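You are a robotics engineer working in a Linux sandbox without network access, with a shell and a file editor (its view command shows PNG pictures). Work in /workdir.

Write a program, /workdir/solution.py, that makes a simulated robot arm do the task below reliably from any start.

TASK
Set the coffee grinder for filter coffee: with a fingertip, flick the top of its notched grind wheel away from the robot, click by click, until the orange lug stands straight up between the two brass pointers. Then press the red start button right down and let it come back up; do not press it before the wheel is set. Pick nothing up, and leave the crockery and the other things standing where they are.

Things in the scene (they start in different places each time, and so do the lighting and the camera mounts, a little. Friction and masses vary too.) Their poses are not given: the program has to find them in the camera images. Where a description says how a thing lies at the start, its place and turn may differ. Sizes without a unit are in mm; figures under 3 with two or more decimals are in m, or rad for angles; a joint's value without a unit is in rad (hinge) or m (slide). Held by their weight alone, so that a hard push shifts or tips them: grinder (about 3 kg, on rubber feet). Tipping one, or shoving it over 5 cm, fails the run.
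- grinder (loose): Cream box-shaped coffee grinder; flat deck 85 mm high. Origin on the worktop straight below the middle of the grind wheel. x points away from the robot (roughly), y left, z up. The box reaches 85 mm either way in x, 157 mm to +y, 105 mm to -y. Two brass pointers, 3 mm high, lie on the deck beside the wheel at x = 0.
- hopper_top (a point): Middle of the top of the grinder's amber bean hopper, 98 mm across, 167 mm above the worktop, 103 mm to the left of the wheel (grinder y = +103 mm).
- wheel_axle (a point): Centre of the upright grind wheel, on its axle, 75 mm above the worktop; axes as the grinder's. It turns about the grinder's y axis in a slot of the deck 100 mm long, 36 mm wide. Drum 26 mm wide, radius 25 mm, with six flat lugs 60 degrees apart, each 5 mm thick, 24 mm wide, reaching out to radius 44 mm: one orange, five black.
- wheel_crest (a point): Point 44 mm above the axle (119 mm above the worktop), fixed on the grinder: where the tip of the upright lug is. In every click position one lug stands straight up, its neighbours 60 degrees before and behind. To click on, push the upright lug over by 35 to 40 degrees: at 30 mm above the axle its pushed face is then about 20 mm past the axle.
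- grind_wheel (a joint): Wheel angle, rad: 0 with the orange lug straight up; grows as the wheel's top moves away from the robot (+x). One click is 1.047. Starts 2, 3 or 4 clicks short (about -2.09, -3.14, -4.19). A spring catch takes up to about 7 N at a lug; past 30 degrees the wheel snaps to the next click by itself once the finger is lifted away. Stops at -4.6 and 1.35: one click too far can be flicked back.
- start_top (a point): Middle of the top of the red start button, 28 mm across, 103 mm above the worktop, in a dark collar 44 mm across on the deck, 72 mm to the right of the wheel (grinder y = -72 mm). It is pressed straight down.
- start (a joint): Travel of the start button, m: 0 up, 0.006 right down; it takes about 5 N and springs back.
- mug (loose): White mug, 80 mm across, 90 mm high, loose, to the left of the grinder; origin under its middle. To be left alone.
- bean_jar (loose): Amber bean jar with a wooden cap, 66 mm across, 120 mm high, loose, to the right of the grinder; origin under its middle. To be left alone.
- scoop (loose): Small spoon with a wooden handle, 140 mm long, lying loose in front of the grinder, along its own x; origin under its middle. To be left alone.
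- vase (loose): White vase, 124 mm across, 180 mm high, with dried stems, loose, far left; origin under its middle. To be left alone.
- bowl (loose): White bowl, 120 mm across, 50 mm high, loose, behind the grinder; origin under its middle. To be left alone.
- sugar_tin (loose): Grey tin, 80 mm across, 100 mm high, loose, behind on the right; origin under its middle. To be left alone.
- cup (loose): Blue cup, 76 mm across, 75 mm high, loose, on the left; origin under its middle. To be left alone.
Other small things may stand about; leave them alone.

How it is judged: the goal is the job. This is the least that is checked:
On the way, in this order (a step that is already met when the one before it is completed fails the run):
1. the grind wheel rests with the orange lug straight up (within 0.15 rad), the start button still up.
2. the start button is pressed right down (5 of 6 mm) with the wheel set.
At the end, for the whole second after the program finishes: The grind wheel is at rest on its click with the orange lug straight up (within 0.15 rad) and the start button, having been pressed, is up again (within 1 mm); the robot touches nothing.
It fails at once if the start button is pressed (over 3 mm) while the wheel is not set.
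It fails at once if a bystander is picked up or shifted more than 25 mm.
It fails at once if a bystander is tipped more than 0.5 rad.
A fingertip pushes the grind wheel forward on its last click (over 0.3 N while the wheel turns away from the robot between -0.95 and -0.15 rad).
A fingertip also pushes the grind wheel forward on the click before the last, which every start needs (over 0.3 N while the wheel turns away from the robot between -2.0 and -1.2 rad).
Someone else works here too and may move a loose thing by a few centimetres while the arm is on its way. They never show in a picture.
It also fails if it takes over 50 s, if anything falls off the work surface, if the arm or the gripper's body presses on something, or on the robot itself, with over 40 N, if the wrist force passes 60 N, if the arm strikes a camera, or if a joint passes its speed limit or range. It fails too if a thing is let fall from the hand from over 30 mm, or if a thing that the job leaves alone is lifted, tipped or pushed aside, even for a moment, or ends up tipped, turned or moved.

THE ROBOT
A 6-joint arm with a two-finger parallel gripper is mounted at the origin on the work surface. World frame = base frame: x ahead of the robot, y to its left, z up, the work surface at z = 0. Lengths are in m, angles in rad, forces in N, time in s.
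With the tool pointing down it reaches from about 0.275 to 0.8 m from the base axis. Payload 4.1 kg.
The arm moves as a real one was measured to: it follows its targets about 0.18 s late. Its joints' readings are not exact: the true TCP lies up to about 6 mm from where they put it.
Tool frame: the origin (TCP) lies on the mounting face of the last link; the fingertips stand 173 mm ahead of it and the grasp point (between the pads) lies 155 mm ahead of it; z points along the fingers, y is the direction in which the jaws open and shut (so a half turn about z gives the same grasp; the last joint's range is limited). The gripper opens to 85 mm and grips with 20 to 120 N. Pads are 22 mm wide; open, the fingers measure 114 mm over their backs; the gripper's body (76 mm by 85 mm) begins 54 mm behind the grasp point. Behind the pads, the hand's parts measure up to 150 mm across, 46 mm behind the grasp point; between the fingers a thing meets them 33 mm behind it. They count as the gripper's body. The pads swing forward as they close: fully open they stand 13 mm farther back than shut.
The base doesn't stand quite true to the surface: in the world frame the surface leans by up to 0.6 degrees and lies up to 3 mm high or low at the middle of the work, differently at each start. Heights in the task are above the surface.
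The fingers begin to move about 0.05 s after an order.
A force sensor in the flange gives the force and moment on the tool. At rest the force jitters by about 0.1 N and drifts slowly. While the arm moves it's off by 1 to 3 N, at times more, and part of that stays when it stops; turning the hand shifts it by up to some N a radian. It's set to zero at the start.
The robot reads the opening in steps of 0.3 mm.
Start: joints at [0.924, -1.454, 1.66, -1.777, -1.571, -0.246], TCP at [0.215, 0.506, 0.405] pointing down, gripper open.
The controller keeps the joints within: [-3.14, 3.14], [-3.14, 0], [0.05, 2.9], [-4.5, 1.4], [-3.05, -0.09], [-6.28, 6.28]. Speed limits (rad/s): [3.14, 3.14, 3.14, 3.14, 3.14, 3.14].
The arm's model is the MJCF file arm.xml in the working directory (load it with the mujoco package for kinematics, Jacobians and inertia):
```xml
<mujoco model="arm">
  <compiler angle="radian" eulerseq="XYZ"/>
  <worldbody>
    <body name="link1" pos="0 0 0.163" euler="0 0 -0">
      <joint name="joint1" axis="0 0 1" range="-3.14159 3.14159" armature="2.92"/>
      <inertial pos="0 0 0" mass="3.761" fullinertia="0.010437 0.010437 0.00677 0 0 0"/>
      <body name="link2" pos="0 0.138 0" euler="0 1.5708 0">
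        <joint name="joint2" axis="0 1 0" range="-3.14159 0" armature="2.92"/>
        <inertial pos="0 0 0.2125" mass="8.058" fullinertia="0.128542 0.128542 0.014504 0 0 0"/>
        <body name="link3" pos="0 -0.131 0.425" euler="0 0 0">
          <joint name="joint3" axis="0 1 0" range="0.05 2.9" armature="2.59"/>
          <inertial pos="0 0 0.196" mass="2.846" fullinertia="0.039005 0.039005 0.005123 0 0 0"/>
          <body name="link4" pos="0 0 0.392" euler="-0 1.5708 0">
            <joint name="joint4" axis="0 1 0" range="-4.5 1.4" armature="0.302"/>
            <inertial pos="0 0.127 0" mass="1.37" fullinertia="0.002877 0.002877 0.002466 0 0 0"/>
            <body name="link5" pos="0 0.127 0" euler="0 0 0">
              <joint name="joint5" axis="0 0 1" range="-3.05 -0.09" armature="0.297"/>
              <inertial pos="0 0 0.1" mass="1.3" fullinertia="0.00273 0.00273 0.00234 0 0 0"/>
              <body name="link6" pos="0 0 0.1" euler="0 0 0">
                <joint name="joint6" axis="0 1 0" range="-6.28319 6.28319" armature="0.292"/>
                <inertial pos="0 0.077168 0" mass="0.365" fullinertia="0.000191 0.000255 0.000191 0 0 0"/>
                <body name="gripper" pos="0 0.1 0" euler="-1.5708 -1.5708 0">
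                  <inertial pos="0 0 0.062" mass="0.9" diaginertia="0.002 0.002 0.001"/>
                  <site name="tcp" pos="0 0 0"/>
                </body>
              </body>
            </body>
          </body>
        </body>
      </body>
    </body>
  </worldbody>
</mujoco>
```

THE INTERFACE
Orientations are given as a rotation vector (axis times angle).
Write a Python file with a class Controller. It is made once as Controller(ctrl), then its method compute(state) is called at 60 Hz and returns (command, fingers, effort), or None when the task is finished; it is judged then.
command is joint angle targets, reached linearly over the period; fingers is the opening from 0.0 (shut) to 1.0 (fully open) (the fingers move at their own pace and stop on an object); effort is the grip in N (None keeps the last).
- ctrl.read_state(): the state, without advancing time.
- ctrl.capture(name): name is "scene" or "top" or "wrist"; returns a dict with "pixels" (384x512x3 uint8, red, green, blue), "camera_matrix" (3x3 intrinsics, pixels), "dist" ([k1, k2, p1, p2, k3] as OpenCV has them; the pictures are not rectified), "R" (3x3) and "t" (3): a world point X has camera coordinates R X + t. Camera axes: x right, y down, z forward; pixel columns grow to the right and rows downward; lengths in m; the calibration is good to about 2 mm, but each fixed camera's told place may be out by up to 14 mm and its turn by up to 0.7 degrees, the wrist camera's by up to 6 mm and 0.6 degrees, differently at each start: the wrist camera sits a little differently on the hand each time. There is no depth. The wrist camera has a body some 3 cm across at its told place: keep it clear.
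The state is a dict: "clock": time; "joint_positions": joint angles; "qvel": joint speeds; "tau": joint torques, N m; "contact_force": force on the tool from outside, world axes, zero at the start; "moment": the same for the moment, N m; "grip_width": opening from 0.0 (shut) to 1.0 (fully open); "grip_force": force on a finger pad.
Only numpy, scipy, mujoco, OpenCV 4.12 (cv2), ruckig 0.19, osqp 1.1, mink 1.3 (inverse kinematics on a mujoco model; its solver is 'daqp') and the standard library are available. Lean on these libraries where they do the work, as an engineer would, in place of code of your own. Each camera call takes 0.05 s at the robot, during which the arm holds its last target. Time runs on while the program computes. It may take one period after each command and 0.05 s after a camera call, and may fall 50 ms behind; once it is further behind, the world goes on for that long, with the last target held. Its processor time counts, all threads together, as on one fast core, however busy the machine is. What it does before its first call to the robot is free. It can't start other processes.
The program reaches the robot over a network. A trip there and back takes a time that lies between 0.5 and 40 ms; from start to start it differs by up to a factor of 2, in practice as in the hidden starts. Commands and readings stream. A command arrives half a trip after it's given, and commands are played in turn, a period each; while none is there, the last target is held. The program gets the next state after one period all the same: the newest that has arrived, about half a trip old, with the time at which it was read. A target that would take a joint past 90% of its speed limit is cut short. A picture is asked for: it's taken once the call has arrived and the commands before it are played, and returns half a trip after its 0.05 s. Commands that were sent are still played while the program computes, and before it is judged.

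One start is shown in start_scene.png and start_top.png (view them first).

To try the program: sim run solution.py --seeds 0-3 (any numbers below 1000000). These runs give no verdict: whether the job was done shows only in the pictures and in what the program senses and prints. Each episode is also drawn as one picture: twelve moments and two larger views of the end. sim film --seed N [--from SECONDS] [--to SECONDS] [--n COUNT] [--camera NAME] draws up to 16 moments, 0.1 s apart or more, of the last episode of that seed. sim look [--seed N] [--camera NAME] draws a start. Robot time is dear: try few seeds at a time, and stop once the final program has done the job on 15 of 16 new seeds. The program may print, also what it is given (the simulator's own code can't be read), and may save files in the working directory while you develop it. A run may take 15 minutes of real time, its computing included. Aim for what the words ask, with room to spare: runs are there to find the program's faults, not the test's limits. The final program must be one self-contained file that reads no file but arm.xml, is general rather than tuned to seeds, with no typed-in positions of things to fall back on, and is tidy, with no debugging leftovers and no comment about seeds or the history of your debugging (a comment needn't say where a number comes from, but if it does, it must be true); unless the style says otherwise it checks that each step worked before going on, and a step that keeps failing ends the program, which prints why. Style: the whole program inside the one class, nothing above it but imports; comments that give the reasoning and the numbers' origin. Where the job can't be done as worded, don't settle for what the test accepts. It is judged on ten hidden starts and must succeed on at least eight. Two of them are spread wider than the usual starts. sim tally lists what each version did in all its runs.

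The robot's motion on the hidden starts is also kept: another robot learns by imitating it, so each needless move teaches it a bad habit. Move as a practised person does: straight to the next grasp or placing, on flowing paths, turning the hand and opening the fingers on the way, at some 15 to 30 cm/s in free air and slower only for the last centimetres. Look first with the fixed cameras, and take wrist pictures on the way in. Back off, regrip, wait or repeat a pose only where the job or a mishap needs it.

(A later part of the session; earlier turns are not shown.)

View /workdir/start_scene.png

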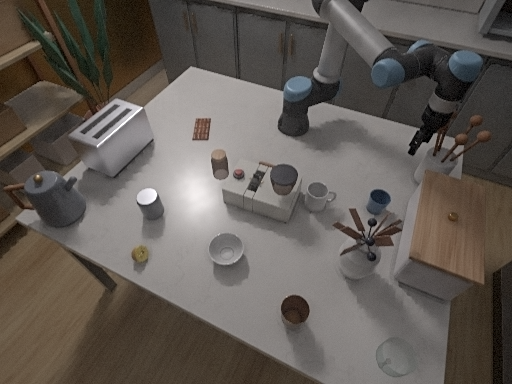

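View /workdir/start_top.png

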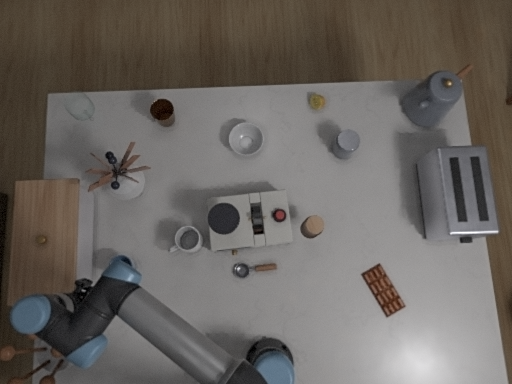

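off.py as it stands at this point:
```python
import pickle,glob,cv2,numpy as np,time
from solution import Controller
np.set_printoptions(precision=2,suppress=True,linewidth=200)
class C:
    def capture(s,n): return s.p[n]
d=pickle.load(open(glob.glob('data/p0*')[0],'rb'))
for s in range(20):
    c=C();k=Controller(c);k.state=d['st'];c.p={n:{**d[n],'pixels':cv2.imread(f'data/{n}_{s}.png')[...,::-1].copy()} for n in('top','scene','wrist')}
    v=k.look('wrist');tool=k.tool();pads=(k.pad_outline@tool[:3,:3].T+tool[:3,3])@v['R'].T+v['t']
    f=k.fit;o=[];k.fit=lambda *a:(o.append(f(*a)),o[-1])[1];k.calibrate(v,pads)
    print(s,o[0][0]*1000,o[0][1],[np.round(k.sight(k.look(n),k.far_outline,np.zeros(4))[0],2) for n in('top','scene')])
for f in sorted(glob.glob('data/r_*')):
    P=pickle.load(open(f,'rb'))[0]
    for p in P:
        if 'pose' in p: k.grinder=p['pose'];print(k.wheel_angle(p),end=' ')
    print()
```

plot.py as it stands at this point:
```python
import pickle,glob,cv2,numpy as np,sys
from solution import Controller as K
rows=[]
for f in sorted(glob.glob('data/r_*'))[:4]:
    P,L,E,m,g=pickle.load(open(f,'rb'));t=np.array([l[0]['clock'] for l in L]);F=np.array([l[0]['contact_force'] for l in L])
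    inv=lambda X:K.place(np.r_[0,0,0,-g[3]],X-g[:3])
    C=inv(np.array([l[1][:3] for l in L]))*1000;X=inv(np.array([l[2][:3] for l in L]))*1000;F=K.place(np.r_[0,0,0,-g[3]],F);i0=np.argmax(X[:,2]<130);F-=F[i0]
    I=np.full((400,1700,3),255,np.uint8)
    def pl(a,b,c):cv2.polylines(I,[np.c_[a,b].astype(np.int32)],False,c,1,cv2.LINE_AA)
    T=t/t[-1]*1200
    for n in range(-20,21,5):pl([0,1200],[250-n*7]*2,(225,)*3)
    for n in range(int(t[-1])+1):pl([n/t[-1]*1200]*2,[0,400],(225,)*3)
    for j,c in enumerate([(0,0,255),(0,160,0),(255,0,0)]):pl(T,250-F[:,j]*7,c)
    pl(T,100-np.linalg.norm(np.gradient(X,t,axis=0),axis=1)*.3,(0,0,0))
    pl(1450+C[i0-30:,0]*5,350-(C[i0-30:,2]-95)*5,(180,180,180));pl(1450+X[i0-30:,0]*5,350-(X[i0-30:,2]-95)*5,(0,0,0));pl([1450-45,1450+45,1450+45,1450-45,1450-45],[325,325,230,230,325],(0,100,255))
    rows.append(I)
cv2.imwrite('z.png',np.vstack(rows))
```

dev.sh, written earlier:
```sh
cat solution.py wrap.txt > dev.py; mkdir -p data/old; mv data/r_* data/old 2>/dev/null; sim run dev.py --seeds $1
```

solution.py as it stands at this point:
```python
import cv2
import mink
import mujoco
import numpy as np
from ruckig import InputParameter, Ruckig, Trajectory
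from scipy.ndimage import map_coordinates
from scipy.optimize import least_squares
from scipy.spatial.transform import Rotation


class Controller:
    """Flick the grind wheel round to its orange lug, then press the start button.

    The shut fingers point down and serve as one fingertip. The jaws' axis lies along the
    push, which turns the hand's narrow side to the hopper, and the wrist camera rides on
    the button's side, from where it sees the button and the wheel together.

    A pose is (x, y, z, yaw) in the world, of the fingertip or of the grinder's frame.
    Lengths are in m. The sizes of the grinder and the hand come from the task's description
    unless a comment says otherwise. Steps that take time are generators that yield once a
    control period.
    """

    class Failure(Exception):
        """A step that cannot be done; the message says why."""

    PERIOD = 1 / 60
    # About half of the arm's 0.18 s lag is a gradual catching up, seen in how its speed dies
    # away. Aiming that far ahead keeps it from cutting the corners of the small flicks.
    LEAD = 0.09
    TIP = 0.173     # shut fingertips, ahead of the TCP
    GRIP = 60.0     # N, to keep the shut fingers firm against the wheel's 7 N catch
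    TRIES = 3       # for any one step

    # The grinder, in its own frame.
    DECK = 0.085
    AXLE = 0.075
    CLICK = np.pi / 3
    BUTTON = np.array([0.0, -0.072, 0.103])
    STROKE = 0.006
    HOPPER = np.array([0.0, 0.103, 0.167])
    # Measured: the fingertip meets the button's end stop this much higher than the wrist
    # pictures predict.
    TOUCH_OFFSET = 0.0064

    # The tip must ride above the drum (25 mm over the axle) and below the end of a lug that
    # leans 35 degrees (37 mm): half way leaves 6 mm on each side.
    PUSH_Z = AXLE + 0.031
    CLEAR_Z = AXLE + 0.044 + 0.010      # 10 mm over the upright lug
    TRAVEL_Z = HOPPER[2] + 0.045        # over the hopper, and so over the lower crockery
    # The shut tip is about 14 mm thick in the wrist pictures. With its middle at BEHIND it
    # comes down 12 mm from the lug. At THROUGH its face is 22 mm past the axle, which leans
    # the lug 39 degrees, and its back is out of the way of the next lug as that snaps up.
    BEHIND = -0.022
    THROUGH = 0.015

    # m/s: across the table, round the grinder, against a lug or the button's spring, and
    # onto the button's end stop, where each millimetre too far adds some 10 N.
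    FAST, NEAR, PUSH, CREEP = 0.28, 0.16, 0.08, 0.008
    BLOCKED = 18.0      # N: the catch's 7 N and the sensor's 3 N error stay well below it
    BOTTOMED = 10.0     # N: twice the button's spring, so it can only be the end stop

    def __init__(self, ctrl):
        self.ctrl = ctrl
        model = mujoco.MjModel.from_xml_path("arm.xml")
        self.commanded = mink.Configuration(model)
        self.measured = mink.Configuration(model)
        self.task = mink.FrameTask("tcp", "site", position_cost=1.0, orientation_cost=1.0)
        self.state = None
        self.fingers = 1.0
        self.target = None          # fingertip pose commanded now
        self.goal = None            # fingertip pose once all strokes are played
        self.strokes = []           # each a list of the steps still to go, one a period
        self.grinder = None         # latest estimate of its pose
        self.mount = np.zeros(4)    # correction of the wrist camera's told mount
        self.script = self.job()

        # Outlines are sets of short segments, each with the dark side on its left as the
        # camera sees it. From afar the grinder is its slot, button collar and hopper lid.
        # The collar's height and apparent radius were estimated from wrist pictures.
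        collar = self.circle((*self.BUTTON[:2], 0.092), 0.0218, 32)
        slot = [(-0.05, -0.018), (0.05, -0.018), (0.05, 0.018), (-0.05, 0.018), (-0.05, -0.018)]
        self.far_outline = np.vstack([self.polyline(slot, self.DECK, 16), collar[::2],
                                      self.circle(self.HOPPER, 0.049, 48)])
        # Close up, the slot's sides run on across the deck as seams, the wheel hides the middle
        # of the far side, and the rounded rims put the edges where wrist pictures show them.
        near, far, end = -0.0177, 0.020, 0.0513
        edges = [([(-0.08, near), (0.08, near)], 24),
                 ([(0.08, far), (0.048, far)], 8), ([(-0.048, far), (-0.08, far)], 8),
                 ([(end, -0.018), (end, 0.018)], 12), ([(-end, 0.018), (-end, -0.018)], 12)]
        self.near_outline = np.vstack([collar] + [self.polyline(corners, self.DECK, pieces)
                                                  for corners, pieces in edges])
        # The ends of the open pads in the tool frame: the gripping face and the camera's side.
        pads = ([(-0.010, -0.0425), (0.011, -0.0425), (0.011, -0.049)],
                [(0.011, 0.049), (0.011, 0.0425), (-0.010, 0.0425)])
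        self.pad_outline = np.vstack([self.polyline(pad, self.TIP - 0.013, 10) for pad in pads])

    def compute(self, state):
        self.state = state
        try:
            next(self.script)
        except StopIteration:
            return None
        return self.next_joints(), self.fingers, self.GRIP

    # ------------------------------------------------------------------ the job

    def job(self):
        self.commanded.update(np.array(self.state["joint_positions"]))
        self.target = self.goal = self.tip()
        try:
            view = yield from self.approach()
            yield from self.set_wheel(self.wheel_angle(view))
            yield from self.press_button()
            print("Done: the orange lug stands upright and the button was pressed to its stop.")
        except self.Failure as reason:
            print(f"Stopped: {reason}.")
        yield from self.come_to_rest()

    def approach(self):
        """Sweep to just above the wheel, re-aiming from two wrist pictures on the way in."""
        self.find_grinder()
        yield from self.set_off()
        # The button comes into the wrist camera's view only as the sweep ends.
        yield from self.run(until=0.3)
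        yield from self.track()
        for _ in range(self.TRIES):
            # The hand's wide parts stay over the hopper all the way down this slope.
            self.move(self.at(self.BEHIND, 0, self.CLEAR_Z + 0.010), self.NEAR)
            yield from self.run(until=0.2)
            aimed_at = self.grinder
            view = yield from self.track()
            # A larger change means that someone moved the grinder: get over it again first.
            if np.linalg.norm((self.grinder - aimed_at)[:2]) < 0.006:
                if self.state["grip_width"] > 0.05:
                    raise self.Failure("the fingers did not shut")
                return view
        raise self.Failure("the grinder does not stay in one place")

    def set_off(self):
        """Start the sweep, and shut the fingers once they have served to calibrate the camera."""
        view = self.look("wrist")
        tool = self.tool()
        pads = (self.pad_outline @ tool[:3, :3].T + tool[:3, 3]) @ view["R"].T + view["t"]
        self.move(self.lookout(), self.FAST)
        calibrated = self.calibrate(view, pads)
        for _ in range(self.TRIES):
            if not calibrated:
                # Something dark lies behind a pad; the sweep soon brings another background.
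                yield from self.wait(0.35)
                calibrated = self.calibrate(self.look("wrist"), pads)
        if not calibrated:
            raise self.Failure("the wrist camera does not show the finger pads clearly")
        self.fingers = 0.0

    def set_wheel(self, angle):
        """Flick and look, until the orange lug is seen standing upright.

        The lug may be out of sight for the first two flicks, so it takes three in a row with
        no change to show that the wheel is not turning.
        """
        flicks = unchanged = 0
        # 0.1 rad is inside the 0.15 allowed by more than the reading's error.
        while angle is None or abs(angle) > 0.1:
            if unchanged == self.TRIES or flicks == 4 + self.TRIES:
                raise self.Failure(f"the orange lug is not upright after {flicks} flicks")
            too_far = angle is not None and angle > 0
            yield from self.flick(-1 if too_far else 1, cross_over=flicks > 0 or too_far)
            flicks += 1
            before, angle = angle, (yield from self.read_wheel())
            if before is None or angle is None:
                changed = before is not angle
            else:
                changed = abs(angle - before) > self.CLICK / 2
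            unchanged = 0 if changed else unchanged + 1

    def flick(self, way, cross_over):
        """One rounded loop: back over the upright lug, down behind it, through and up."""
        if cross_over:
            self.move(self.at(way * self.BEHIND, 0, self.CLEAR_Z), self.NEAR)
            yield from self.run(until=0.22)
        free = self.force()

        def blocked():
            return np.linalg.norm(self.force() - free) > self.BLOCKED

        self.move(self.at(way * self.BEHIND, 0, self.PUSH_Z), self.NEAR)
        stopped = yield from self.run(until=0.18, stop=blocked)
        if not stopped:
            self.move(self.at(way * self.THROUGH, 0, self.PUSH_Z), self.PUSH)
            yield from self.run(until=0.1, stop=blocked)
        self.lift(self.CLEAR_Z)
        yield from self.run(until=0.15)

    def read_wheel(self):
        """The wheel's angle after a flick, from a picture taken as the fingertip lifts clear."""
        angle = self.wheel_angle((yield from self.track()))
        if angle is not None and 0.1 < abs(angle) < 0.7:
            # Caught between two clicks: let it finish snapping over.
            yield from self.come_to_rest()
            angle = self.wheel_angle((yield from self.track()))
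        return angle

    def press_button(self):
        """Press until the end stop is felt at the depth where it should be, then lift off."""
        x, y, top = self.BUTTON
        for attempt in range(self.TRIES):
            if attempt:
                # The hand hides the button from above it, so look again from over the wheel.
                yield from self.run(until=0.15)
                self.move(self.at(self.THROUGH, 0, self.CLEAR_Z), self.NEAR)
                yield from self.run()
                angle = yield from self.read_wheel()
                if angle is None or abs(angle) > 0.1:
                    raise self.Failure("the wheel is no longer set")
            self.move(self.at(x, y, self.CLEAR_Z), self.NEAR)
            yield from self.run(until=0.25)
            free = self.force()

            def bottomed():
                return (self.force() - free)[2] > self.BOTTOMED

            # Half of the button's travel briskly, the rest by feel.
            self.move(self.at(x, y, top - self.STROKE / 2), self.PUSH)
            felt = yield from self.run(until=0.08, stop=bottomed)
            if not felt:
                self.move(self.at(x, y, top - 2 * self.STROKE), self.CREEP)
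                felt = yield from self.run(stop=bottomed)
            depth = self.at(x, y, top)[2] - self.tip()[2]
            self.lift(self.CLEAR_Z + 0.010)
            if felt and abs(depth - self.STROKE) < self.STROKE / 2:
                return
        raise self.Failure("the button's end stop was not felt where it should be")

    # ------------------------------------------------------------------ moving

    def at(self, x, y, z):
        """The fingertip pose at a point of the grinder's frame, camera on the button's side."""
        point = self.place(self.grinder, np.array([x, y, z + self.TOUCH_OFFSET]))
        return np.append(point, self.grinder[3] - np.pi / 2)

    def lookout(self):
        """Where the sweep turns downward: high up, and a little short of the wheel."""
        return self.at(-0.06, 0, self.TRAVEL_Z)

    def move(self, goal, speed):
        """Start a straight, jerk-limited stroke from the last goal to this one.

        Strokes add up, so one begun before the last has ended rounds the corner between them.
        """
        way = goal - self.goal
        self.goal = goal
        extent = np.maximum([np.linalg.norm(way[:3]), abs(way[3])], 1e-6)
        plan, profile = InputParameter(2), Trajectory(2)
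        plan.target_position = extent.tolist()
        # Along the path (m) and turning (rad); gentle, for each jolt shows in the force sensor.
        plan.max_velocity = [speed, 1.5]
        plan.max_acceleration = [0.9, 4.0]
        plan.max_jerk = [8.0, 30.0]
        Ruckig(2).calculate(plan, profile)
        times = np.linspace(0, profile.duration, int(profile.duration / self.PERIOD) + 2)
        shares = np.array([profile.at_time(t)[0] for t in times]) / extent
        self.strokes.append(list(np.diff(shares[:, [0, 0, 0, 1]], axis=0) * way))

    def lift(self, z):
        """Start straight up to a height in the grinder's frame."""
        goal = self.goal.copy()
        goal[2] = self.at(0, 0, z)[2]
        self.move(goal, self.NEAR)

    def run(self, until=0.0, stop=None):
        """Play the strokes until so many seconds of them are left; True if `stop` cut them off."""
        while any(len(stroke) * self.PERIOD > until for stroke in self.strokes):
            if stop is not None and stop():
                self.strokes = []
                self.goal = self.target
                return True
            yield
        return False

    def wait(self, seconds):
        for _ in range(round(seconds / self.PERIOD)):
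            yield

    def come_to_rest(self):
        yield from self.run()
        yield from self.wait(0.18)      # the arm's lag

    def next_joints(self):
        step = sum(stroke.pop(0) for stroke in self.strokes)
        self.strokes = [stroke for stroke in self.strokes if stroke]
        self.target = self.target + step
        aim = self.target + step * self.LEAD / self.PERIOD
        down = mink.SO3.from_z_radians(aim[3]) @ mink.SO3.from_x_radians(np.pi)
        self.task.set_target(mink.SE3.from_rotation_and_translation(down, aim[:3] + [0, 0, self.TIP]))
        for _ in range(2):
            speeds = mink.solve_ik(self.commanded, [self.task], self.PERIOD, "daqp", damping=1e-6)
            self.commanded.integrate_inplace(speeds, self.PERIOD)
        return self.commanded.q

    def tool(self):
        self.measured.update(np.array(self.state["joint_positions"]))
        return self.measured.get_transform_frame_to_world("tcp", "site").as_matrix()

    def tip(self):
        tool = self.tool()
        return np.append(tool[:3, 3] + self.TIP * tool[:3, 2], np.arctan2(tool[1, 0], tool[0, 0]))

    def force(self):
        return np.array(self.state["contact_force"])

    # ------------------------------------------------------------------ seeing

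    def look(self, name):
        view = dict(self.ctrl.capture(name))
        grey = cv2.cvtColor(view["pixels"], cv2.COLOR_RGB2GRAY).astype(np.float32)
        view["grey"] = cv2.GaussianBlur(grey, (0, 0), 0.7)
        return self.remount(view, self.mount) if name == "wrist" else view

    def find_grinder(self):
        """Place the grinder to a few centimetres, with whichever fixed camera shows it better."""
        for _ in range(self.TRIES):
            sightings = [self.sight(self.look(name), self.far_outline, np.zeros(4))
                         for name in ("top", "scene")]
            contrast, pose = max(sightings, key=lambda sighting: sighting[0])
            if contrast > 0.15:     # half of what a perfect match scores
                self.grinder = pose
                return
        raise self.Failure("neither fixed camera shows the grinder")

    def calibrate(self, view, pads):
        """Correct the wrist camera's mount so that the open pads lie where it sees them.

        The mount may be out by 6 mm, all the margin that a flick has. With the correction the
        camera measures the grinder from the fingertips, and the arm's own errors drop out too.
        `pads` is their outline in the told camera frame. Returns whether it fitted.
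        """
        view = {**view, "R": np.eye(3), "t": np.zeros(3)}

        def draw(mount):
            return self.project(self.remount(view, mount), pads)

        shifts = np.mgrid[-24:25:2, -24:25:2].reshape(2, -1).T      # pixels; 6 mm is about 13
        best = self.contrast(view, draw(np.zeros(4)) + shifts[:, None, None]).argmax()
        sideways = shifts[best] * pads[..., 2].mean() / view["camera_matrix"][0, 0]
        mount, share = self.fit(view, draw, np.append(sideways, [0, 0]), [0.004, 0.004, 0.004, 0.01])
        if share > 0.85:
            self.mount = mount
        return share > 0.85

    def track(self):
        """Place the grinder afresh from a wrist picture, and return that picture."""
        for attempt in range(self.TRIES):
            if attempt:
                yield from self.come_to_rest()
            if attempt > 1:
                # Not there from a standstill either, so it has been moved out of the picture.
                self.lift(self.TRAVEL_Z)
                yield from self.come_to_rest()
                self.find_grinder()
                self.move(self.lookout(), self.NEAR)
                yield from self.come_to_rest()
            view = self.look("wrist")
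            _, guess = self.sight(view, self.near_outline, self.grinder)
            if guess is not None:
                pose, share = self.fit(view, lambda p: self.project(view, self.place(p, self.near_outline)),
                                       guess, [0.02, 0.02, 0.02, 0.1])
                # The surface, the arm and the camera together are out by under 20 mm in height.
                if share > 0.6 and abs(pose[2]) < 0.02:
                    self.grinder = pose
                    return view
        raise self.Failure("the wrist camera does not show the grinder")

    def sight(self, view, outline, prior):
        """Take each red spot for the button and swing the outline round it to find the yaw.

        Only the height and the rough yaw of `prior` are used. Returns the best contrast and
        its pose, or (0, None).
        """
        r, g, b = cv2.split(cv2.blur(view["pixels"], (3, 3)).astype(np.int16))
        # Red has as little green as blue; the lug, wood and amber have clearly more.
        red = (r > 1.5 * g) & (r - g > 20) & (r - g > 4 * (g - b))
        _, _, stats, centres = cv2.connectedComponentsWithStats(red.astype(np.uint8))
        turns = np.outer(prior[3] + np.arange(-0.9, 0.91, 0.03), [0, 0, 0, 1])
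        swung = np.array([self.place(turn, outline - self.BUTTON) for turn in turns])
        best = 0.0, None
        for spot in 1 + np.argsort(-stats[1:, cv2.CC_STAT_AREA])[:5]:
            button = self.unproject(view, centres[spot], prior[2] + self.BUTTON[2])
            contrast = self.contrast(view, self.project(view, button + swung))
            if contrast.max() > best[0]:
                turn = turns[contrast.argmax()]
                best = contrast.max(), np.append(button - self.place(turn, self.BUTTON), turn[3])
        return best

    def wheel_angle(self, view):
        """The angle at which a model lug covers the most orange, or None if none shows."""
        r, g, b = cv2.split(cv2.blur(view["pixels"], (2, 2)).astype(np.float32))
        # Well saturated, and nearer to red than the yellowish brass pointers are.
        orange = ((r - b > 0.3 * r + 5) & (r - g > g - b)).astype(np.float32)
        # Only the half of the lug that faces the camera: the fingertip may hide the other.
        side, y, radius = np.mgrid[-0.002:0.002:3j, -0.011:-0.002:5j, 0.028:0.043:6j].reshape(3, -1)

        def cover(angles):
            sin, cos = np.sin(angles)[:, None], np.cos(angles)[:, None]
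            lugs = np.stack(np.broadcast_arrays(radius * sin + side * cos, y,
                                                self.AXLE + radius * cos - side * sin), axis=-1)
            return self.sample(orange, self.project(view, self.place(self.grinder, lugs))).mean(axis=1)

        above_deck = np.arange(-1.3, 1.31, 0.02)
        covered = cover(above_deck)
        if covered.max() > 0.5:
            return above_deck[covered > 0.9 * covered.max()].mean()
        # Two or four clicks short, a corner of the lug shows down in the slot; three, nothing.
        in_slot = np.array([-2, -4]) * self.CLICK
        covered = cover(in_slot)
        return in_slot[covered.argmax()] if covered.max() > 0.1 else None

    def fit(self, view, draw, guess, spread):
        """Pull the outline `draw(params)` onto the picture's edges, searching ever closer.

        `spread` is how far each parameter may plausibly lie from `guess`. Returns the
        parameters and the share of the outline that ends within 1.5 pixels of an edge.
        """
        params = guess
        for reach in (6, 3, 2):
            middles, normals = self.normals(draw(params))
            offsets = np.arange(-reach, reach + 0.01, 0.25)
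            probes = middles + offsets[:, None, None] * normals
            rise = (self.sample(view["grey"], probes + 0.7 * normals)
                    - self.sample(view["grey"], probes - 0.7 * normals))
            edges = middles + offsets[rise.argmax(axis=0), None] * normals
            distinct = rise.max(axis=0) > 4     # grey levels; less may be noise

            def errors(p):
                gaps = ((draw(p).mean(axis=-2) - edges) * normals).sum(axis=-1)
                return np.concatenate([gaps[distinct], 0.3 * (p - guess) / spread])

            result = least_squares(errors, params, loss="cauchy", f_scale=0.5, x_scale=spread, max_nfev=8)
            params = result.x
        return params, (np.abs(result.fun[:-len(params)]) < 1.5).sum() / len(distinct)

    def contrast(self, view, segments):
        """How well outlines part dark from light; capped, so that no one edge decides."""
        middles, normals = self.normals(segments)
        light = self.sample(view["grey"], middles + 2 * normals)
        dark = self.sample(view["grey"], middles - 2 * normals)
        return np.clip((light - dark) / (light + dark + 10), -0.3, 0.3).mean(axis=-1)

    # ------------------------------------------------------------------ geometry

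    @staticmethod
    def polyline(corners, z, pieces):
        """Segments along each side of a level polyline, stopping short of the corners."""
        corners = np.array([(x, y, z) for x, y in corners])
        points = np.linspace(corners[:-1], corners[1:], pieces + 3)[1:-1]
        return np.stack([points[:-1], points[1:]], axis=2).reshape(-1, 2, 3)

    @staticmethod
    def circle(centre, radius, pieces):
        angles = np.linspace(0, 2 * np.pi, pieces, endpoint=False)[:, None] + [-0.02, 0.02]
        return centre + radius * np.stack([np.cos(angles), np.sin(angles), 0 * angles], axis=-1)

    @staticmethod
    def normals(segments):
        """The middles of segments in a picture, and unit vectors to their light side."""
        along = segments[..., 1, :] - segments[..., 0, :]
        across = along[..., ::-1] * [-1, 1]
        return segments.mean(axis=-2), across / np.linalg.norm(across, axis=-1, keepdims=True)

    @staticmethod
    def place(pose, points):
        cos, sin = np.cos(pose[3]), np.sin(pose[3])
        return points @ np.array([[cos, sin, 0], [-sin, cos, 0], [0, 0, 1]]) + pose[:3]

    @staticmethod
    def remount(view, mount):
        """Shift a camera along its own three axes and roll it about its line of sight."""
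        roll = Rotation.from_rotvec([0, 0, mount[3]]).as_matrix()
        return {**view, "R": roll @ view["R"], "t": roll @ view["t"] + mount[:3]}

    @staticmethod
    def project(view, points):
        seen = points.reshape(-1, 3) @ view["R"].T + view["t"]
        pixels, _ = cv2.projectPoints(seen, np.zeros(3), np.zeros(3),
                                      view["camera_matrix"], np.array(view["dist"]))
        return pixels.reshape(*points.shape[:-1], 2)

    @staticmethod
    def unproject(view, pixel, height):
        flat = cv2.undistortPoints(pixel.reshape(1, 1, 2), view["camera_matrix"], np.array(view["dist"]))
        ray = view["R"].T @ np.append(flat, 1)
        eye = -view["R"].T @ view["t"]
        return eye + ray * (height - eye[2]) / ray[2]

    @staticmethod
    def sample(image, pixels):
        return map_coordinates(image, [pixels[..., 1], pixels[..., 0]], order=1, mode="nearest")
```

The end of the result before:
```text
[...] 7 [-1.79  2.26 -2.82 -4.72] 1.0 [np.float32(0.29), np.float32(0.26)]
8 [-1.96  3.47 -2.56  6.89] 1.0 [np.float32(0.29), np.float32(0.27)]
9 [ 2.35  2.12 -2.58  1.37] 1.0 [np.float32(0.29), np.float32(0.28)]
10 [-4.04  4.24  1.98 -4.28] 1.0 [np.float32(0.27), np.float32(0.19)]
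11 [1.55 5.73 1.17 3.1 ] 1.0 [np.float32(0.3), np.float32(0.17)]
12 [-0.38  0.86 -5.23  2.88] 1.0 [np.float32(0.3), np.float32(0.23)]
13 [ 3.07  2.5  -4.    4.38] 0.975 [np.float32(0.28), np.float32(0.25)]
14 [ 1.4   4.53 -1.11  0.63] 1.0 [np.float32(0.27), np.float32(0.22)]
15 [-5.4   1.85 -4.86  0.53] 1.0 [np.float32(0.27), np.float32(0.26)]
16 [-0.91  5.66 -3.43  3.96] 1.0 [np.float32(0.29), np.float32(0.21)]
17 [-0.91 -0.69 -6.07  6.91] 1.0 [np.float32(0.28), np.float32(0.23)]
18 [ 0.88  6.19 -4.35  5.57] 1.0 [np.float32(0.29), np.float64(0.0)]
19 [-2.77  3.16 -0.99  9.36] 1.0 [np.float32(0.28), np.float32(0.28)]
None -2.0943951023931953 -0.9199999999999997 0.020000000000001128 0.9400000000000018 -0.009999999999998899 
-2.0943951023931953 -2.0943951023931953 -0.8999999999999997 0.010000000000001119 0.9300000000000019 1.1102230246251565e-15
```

```bash
cd /workdir; cat >> off.py <<'E'
I=[]
for s in(17,6):
    c.p['wrist']={**d['wrist'],'pixels':cv2.imread(f'data/wrist_{s}.png')[...,::-1].copy()};k.mount=np.zeros(4);v=k.look('wrist');k.calibrate(v,pads)
    J=cv2.resize(v['pixels'][210:320,140:460,::-1],None,fx=4,fy=4,interpolation=cv2.INTER_CUBIC)
    for q in k.project(k.remount({**v,'R':np.eye(3),'t':np.zeros(3)},k.mount),pads).mean(1):cv2.circle(J,tuple(((q-[140,210]+.5)*4).astype(int)),1,(0,255,0),-1)
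    I.append(J)
I.append(np.hstack([cv2.resize(cv2.imread(f'data/scene_{s}.png')[130:250,170:330],None,fx=4,fy=4) for s in(4,18)]))
cv2.imwrite('z.png',np.vstack(I))
E
python off.py >/dev/null
```

View /workdir/z.png

```text
Traceback (most recent call last):
  File "/workdir/off.py", line 19, in <module>
    c.p['wrist']={**d['wrist'],'pixels':cv2.imread(f'data/wrist_{s}.png')[...,::-1].copy()};k.mount=np.zeros(4);v=k.look('wrist');k.calibrate(v,pads)
                                                                                                                                  ~~~~~~~~~~~^^^^^^^^
  File "/workdir/solution.py", line 346, in calibrate
    mount, share = self.fit(view, draw, np.append(sideways, [0, 0]), [0.004, 0.004, 0.004, 0.01])
                   ~~~~~~~~^^^^^^^^^^^^^^^^^^^^^^^^^^^^^^^^^^^^^^^^^^^^^^^^^^^^^^^^^^^^^^^^^^^^^^
  File "/workdir/off.py", line 10, in <lambda>
    f=k.fit;o=[];k.fit=lambda *a:(o.append(f(*a)),o[-1])[1];k.calibrate(v,pads)
                                           ~^^^^
TypeError: 'str' object is not callable
```

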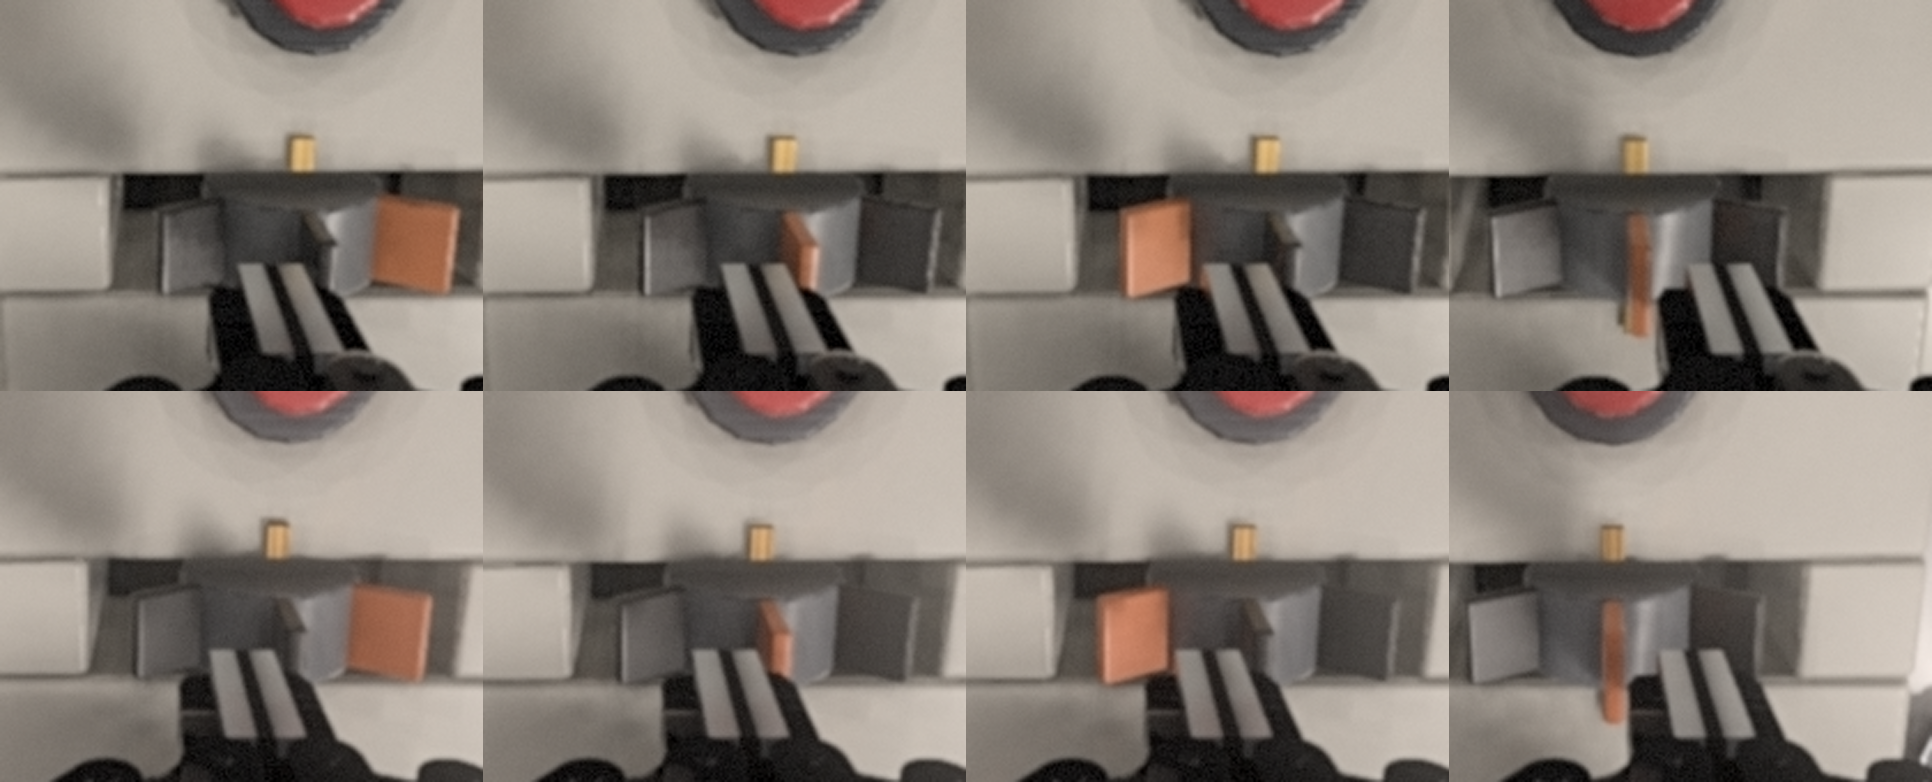

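```bash
cd /workdir; sed -i 's/^I=\[\]$/I=[];k=Controller(c)/' off.py; python off.py >/dev/null
```

View /workdir/z.png

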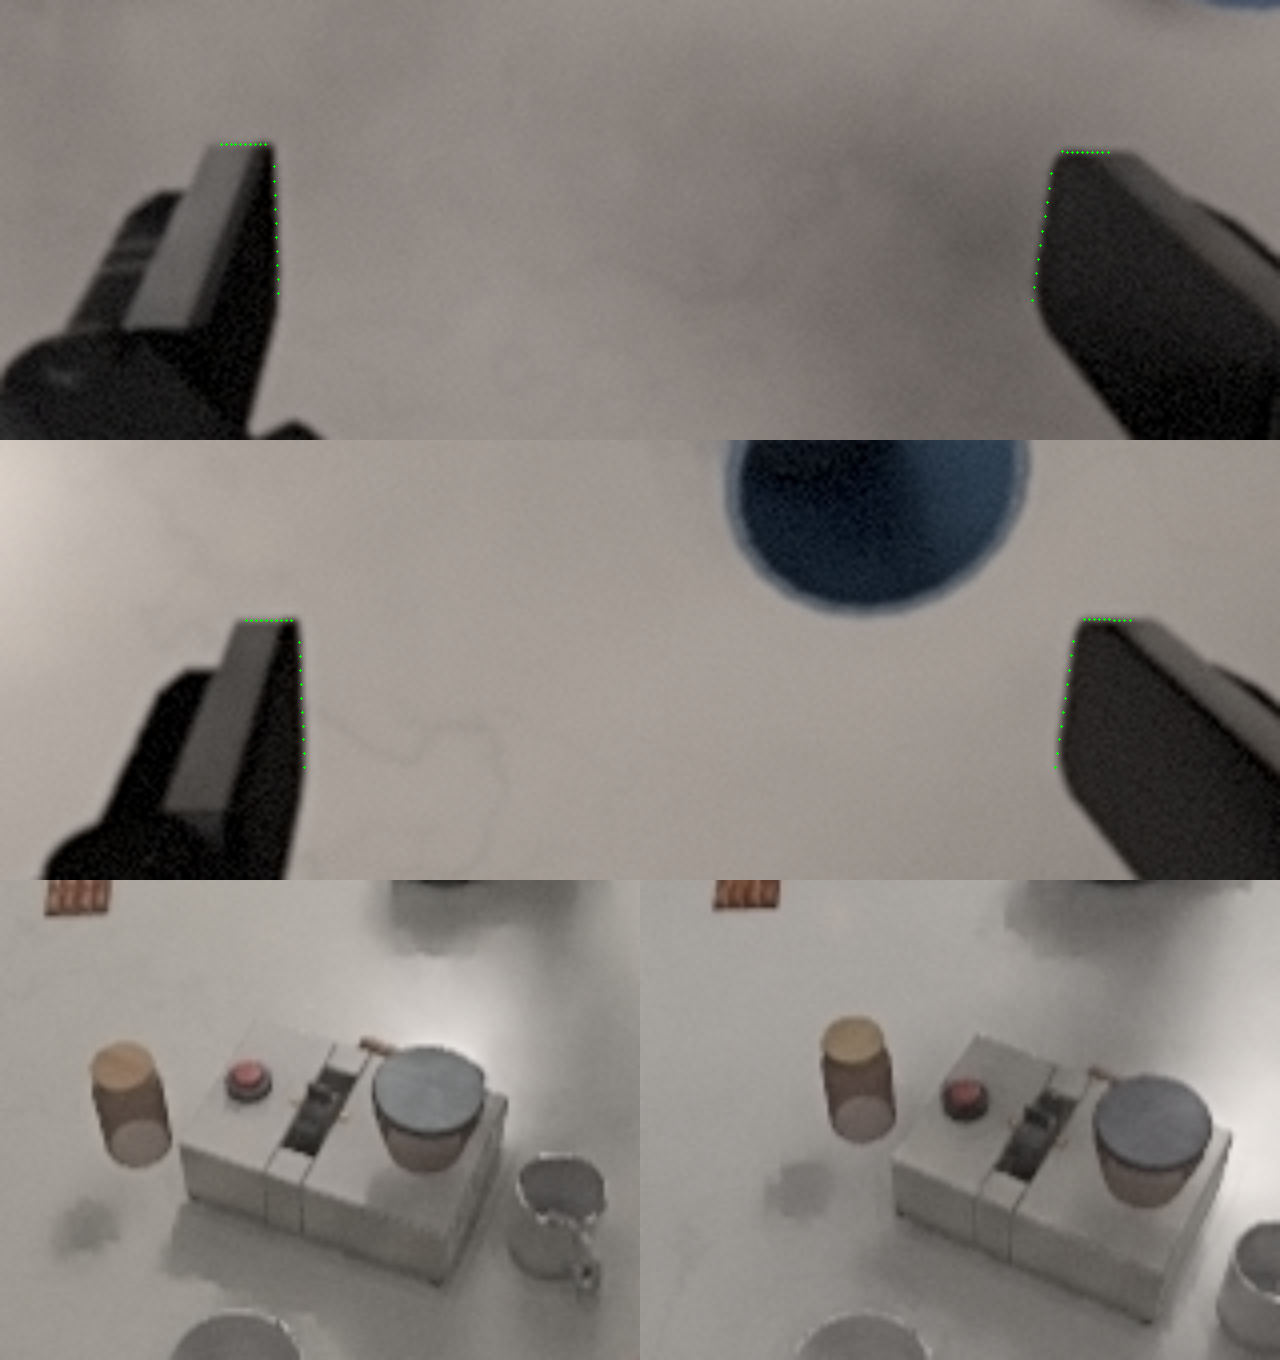

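```bash
cd /workdir; python - <<'E'
s=open('solution.py').read()
s=s.replace('''        # Red has as little green as blue; the lug, wood and amber have clearly more.
        red = (r > 1.5 * g) & (r - g > 20) & (r - g > 4 * (g - b))''','''        # Red, even when glare turns it pink, has as little green as blue; the lug, wood and
        # amber have clearly more.
        red = (r > 1.25 * g) & (r - g > 20) & (r - g > 4 * (g - b))''').replace("AREA])[:5]","AREA])[:8]")
open('solution.py','w').write(s)
E
python off.py | cut -c28- | sed 's/np.float32//g' | paste - - ; bash dev.sh 2-5; python plot.py
```

View /workdir/z.png

```text
 1.0 [(0.29), (0.21)]	 1.0 [(0.29), (0.23)]
75 [(0.3), (0.24)]	 1.0 [(0.29), (0.28)]
 1.0 [(0.3), (0.24)]	 1.0 [(0.29), (0.29)]
 1.0 [(0.29), (0.19)]	 1.0 [(0.29), (0.26)]
 1.0 [(0.29), (0.28)]	 1.0 [(0.29), (0.28)]
] 1.0 [(0.28), (0.19)]	0 [(0.3), (0.22)]
] 1.0 [(0.3), (0.24)]	] 0.975 [(0.28), (0.26)]
] 1.0 [(0.27), (0.22)]	] 1.0 [(0.27), (0.26)]
] 1.0 [(0.29), (0.22)]	] 1.0 [(0.28), (0.23)]
] 1.0 [(0.29), (0.25)]	] 1.0 [(0.27), (0.29)]
.9199999999999997 0.020000000000001128 0.9400000000000018 -0.009999999999998899 	951023931953 -0.8999999999999997 0.010000000000001119 0.9300000000000019 1.1102230246251565e-15 
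seed 2: ran (9.95 s)
  peaks (forces smoothed over 0.04 s; joint_speed as a share of its limit): {'wrist_N': 15.92, 'joint_speed': 0.26}
  printed:
    Done: the orange lug stands upright and the button was pressed to its stop.
    coarse(628 -18 -0 0) sh1.00 sh0.90 d(-12.0 -7.5 -1.6 1) sh0.98 d(-0.4 0.6 -1.6 0) W=-2.09
     sh0.92 d(-0.4 -0.4 1.2 -6) W=-0.9
     sh0.95 d(-0.0 0.1 -0.2 0) W=-0.02
     depth 6.2
seed 3: ran (9.88 s)
  peaks (forces smoothed over 0.04 s; joint_speed as a share of its limit): {'wrist_N': 16.42, 'joint_speed': 0.21}
  printed:
    Done: the orange lug stands upright and the button was pressed to its stop.
    coarse(582 -26 -0 300) sh1.00 sh0.93 d(3.1 6.8 -1.3 -18) sh0.84 d(-0.9 -0.5 -1.9 7) W=-2.09
     sh0.77 d(-0.0 -0.3 -0.5 -1) W=-1.15
     sh0.79 d(-0.0 -0.1 -0.1 1) W=-0.03
     depth 5.2
seed 4: ran (11.17 s)
  peaks (forces smoothed over 0.04 s; joint_speed as a share of its limit): {'wrist_N': 19.65, 'joint_speed': 0.31}
  printed:
    Done: the orange lug stands upright and the button was pressed to its stop.
    coarse(484 54 -0 0) sh1.00 sh0.77 d(15.2 -5.5 1.0 -7) sh0.84 d(-0.2 -0.6 1.3 -1) W=None
     sh0.76 d(-1.2 -0.5 0.3 1) W=-2.09
     sh0.92 d(0.7 0.0 -0.7 -6) W=-1.09
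     sh0.76 d(-0.8 -0.0 1.0 9) W=0.01
     depth 6.1
seed 5: ran (11.14 s)
  peaks (forces smoothed over 0.04 s; joint_speed as a share of its limit): {'wrist_N': 16.19, 'joint_speed': 0.3}
  printed:
    Done: the orange lug stands upright and the button was pressed to its stop.
    coarse(599 65 -0 30) sh1.00 sh0.86 d(8.0 -3.0 -2.8 1) sh0.96 d(-0.9 -0.6 0.8 4) W=None
     sh0.88 d(-0.6 -0.3 -0.2 -5) W=-2.09
     sh0.86 d(0.1 -0.0 0.0 -1) W=-0.93
     sh0.88 d(0.0 0.0 -0.1 -0) W=0.0
     depth 6.0
seed 2 drawn, picture: /workdir/pics/film_12_2.png
seed 3 drawn, picture: /workdir/pics/film_12_3.png
seed 4 drawn, picture: /workdir/pics/film_12_4.png
seed 5 drawn, picture: /workdir/pics/film_12_5.png
4 run
```

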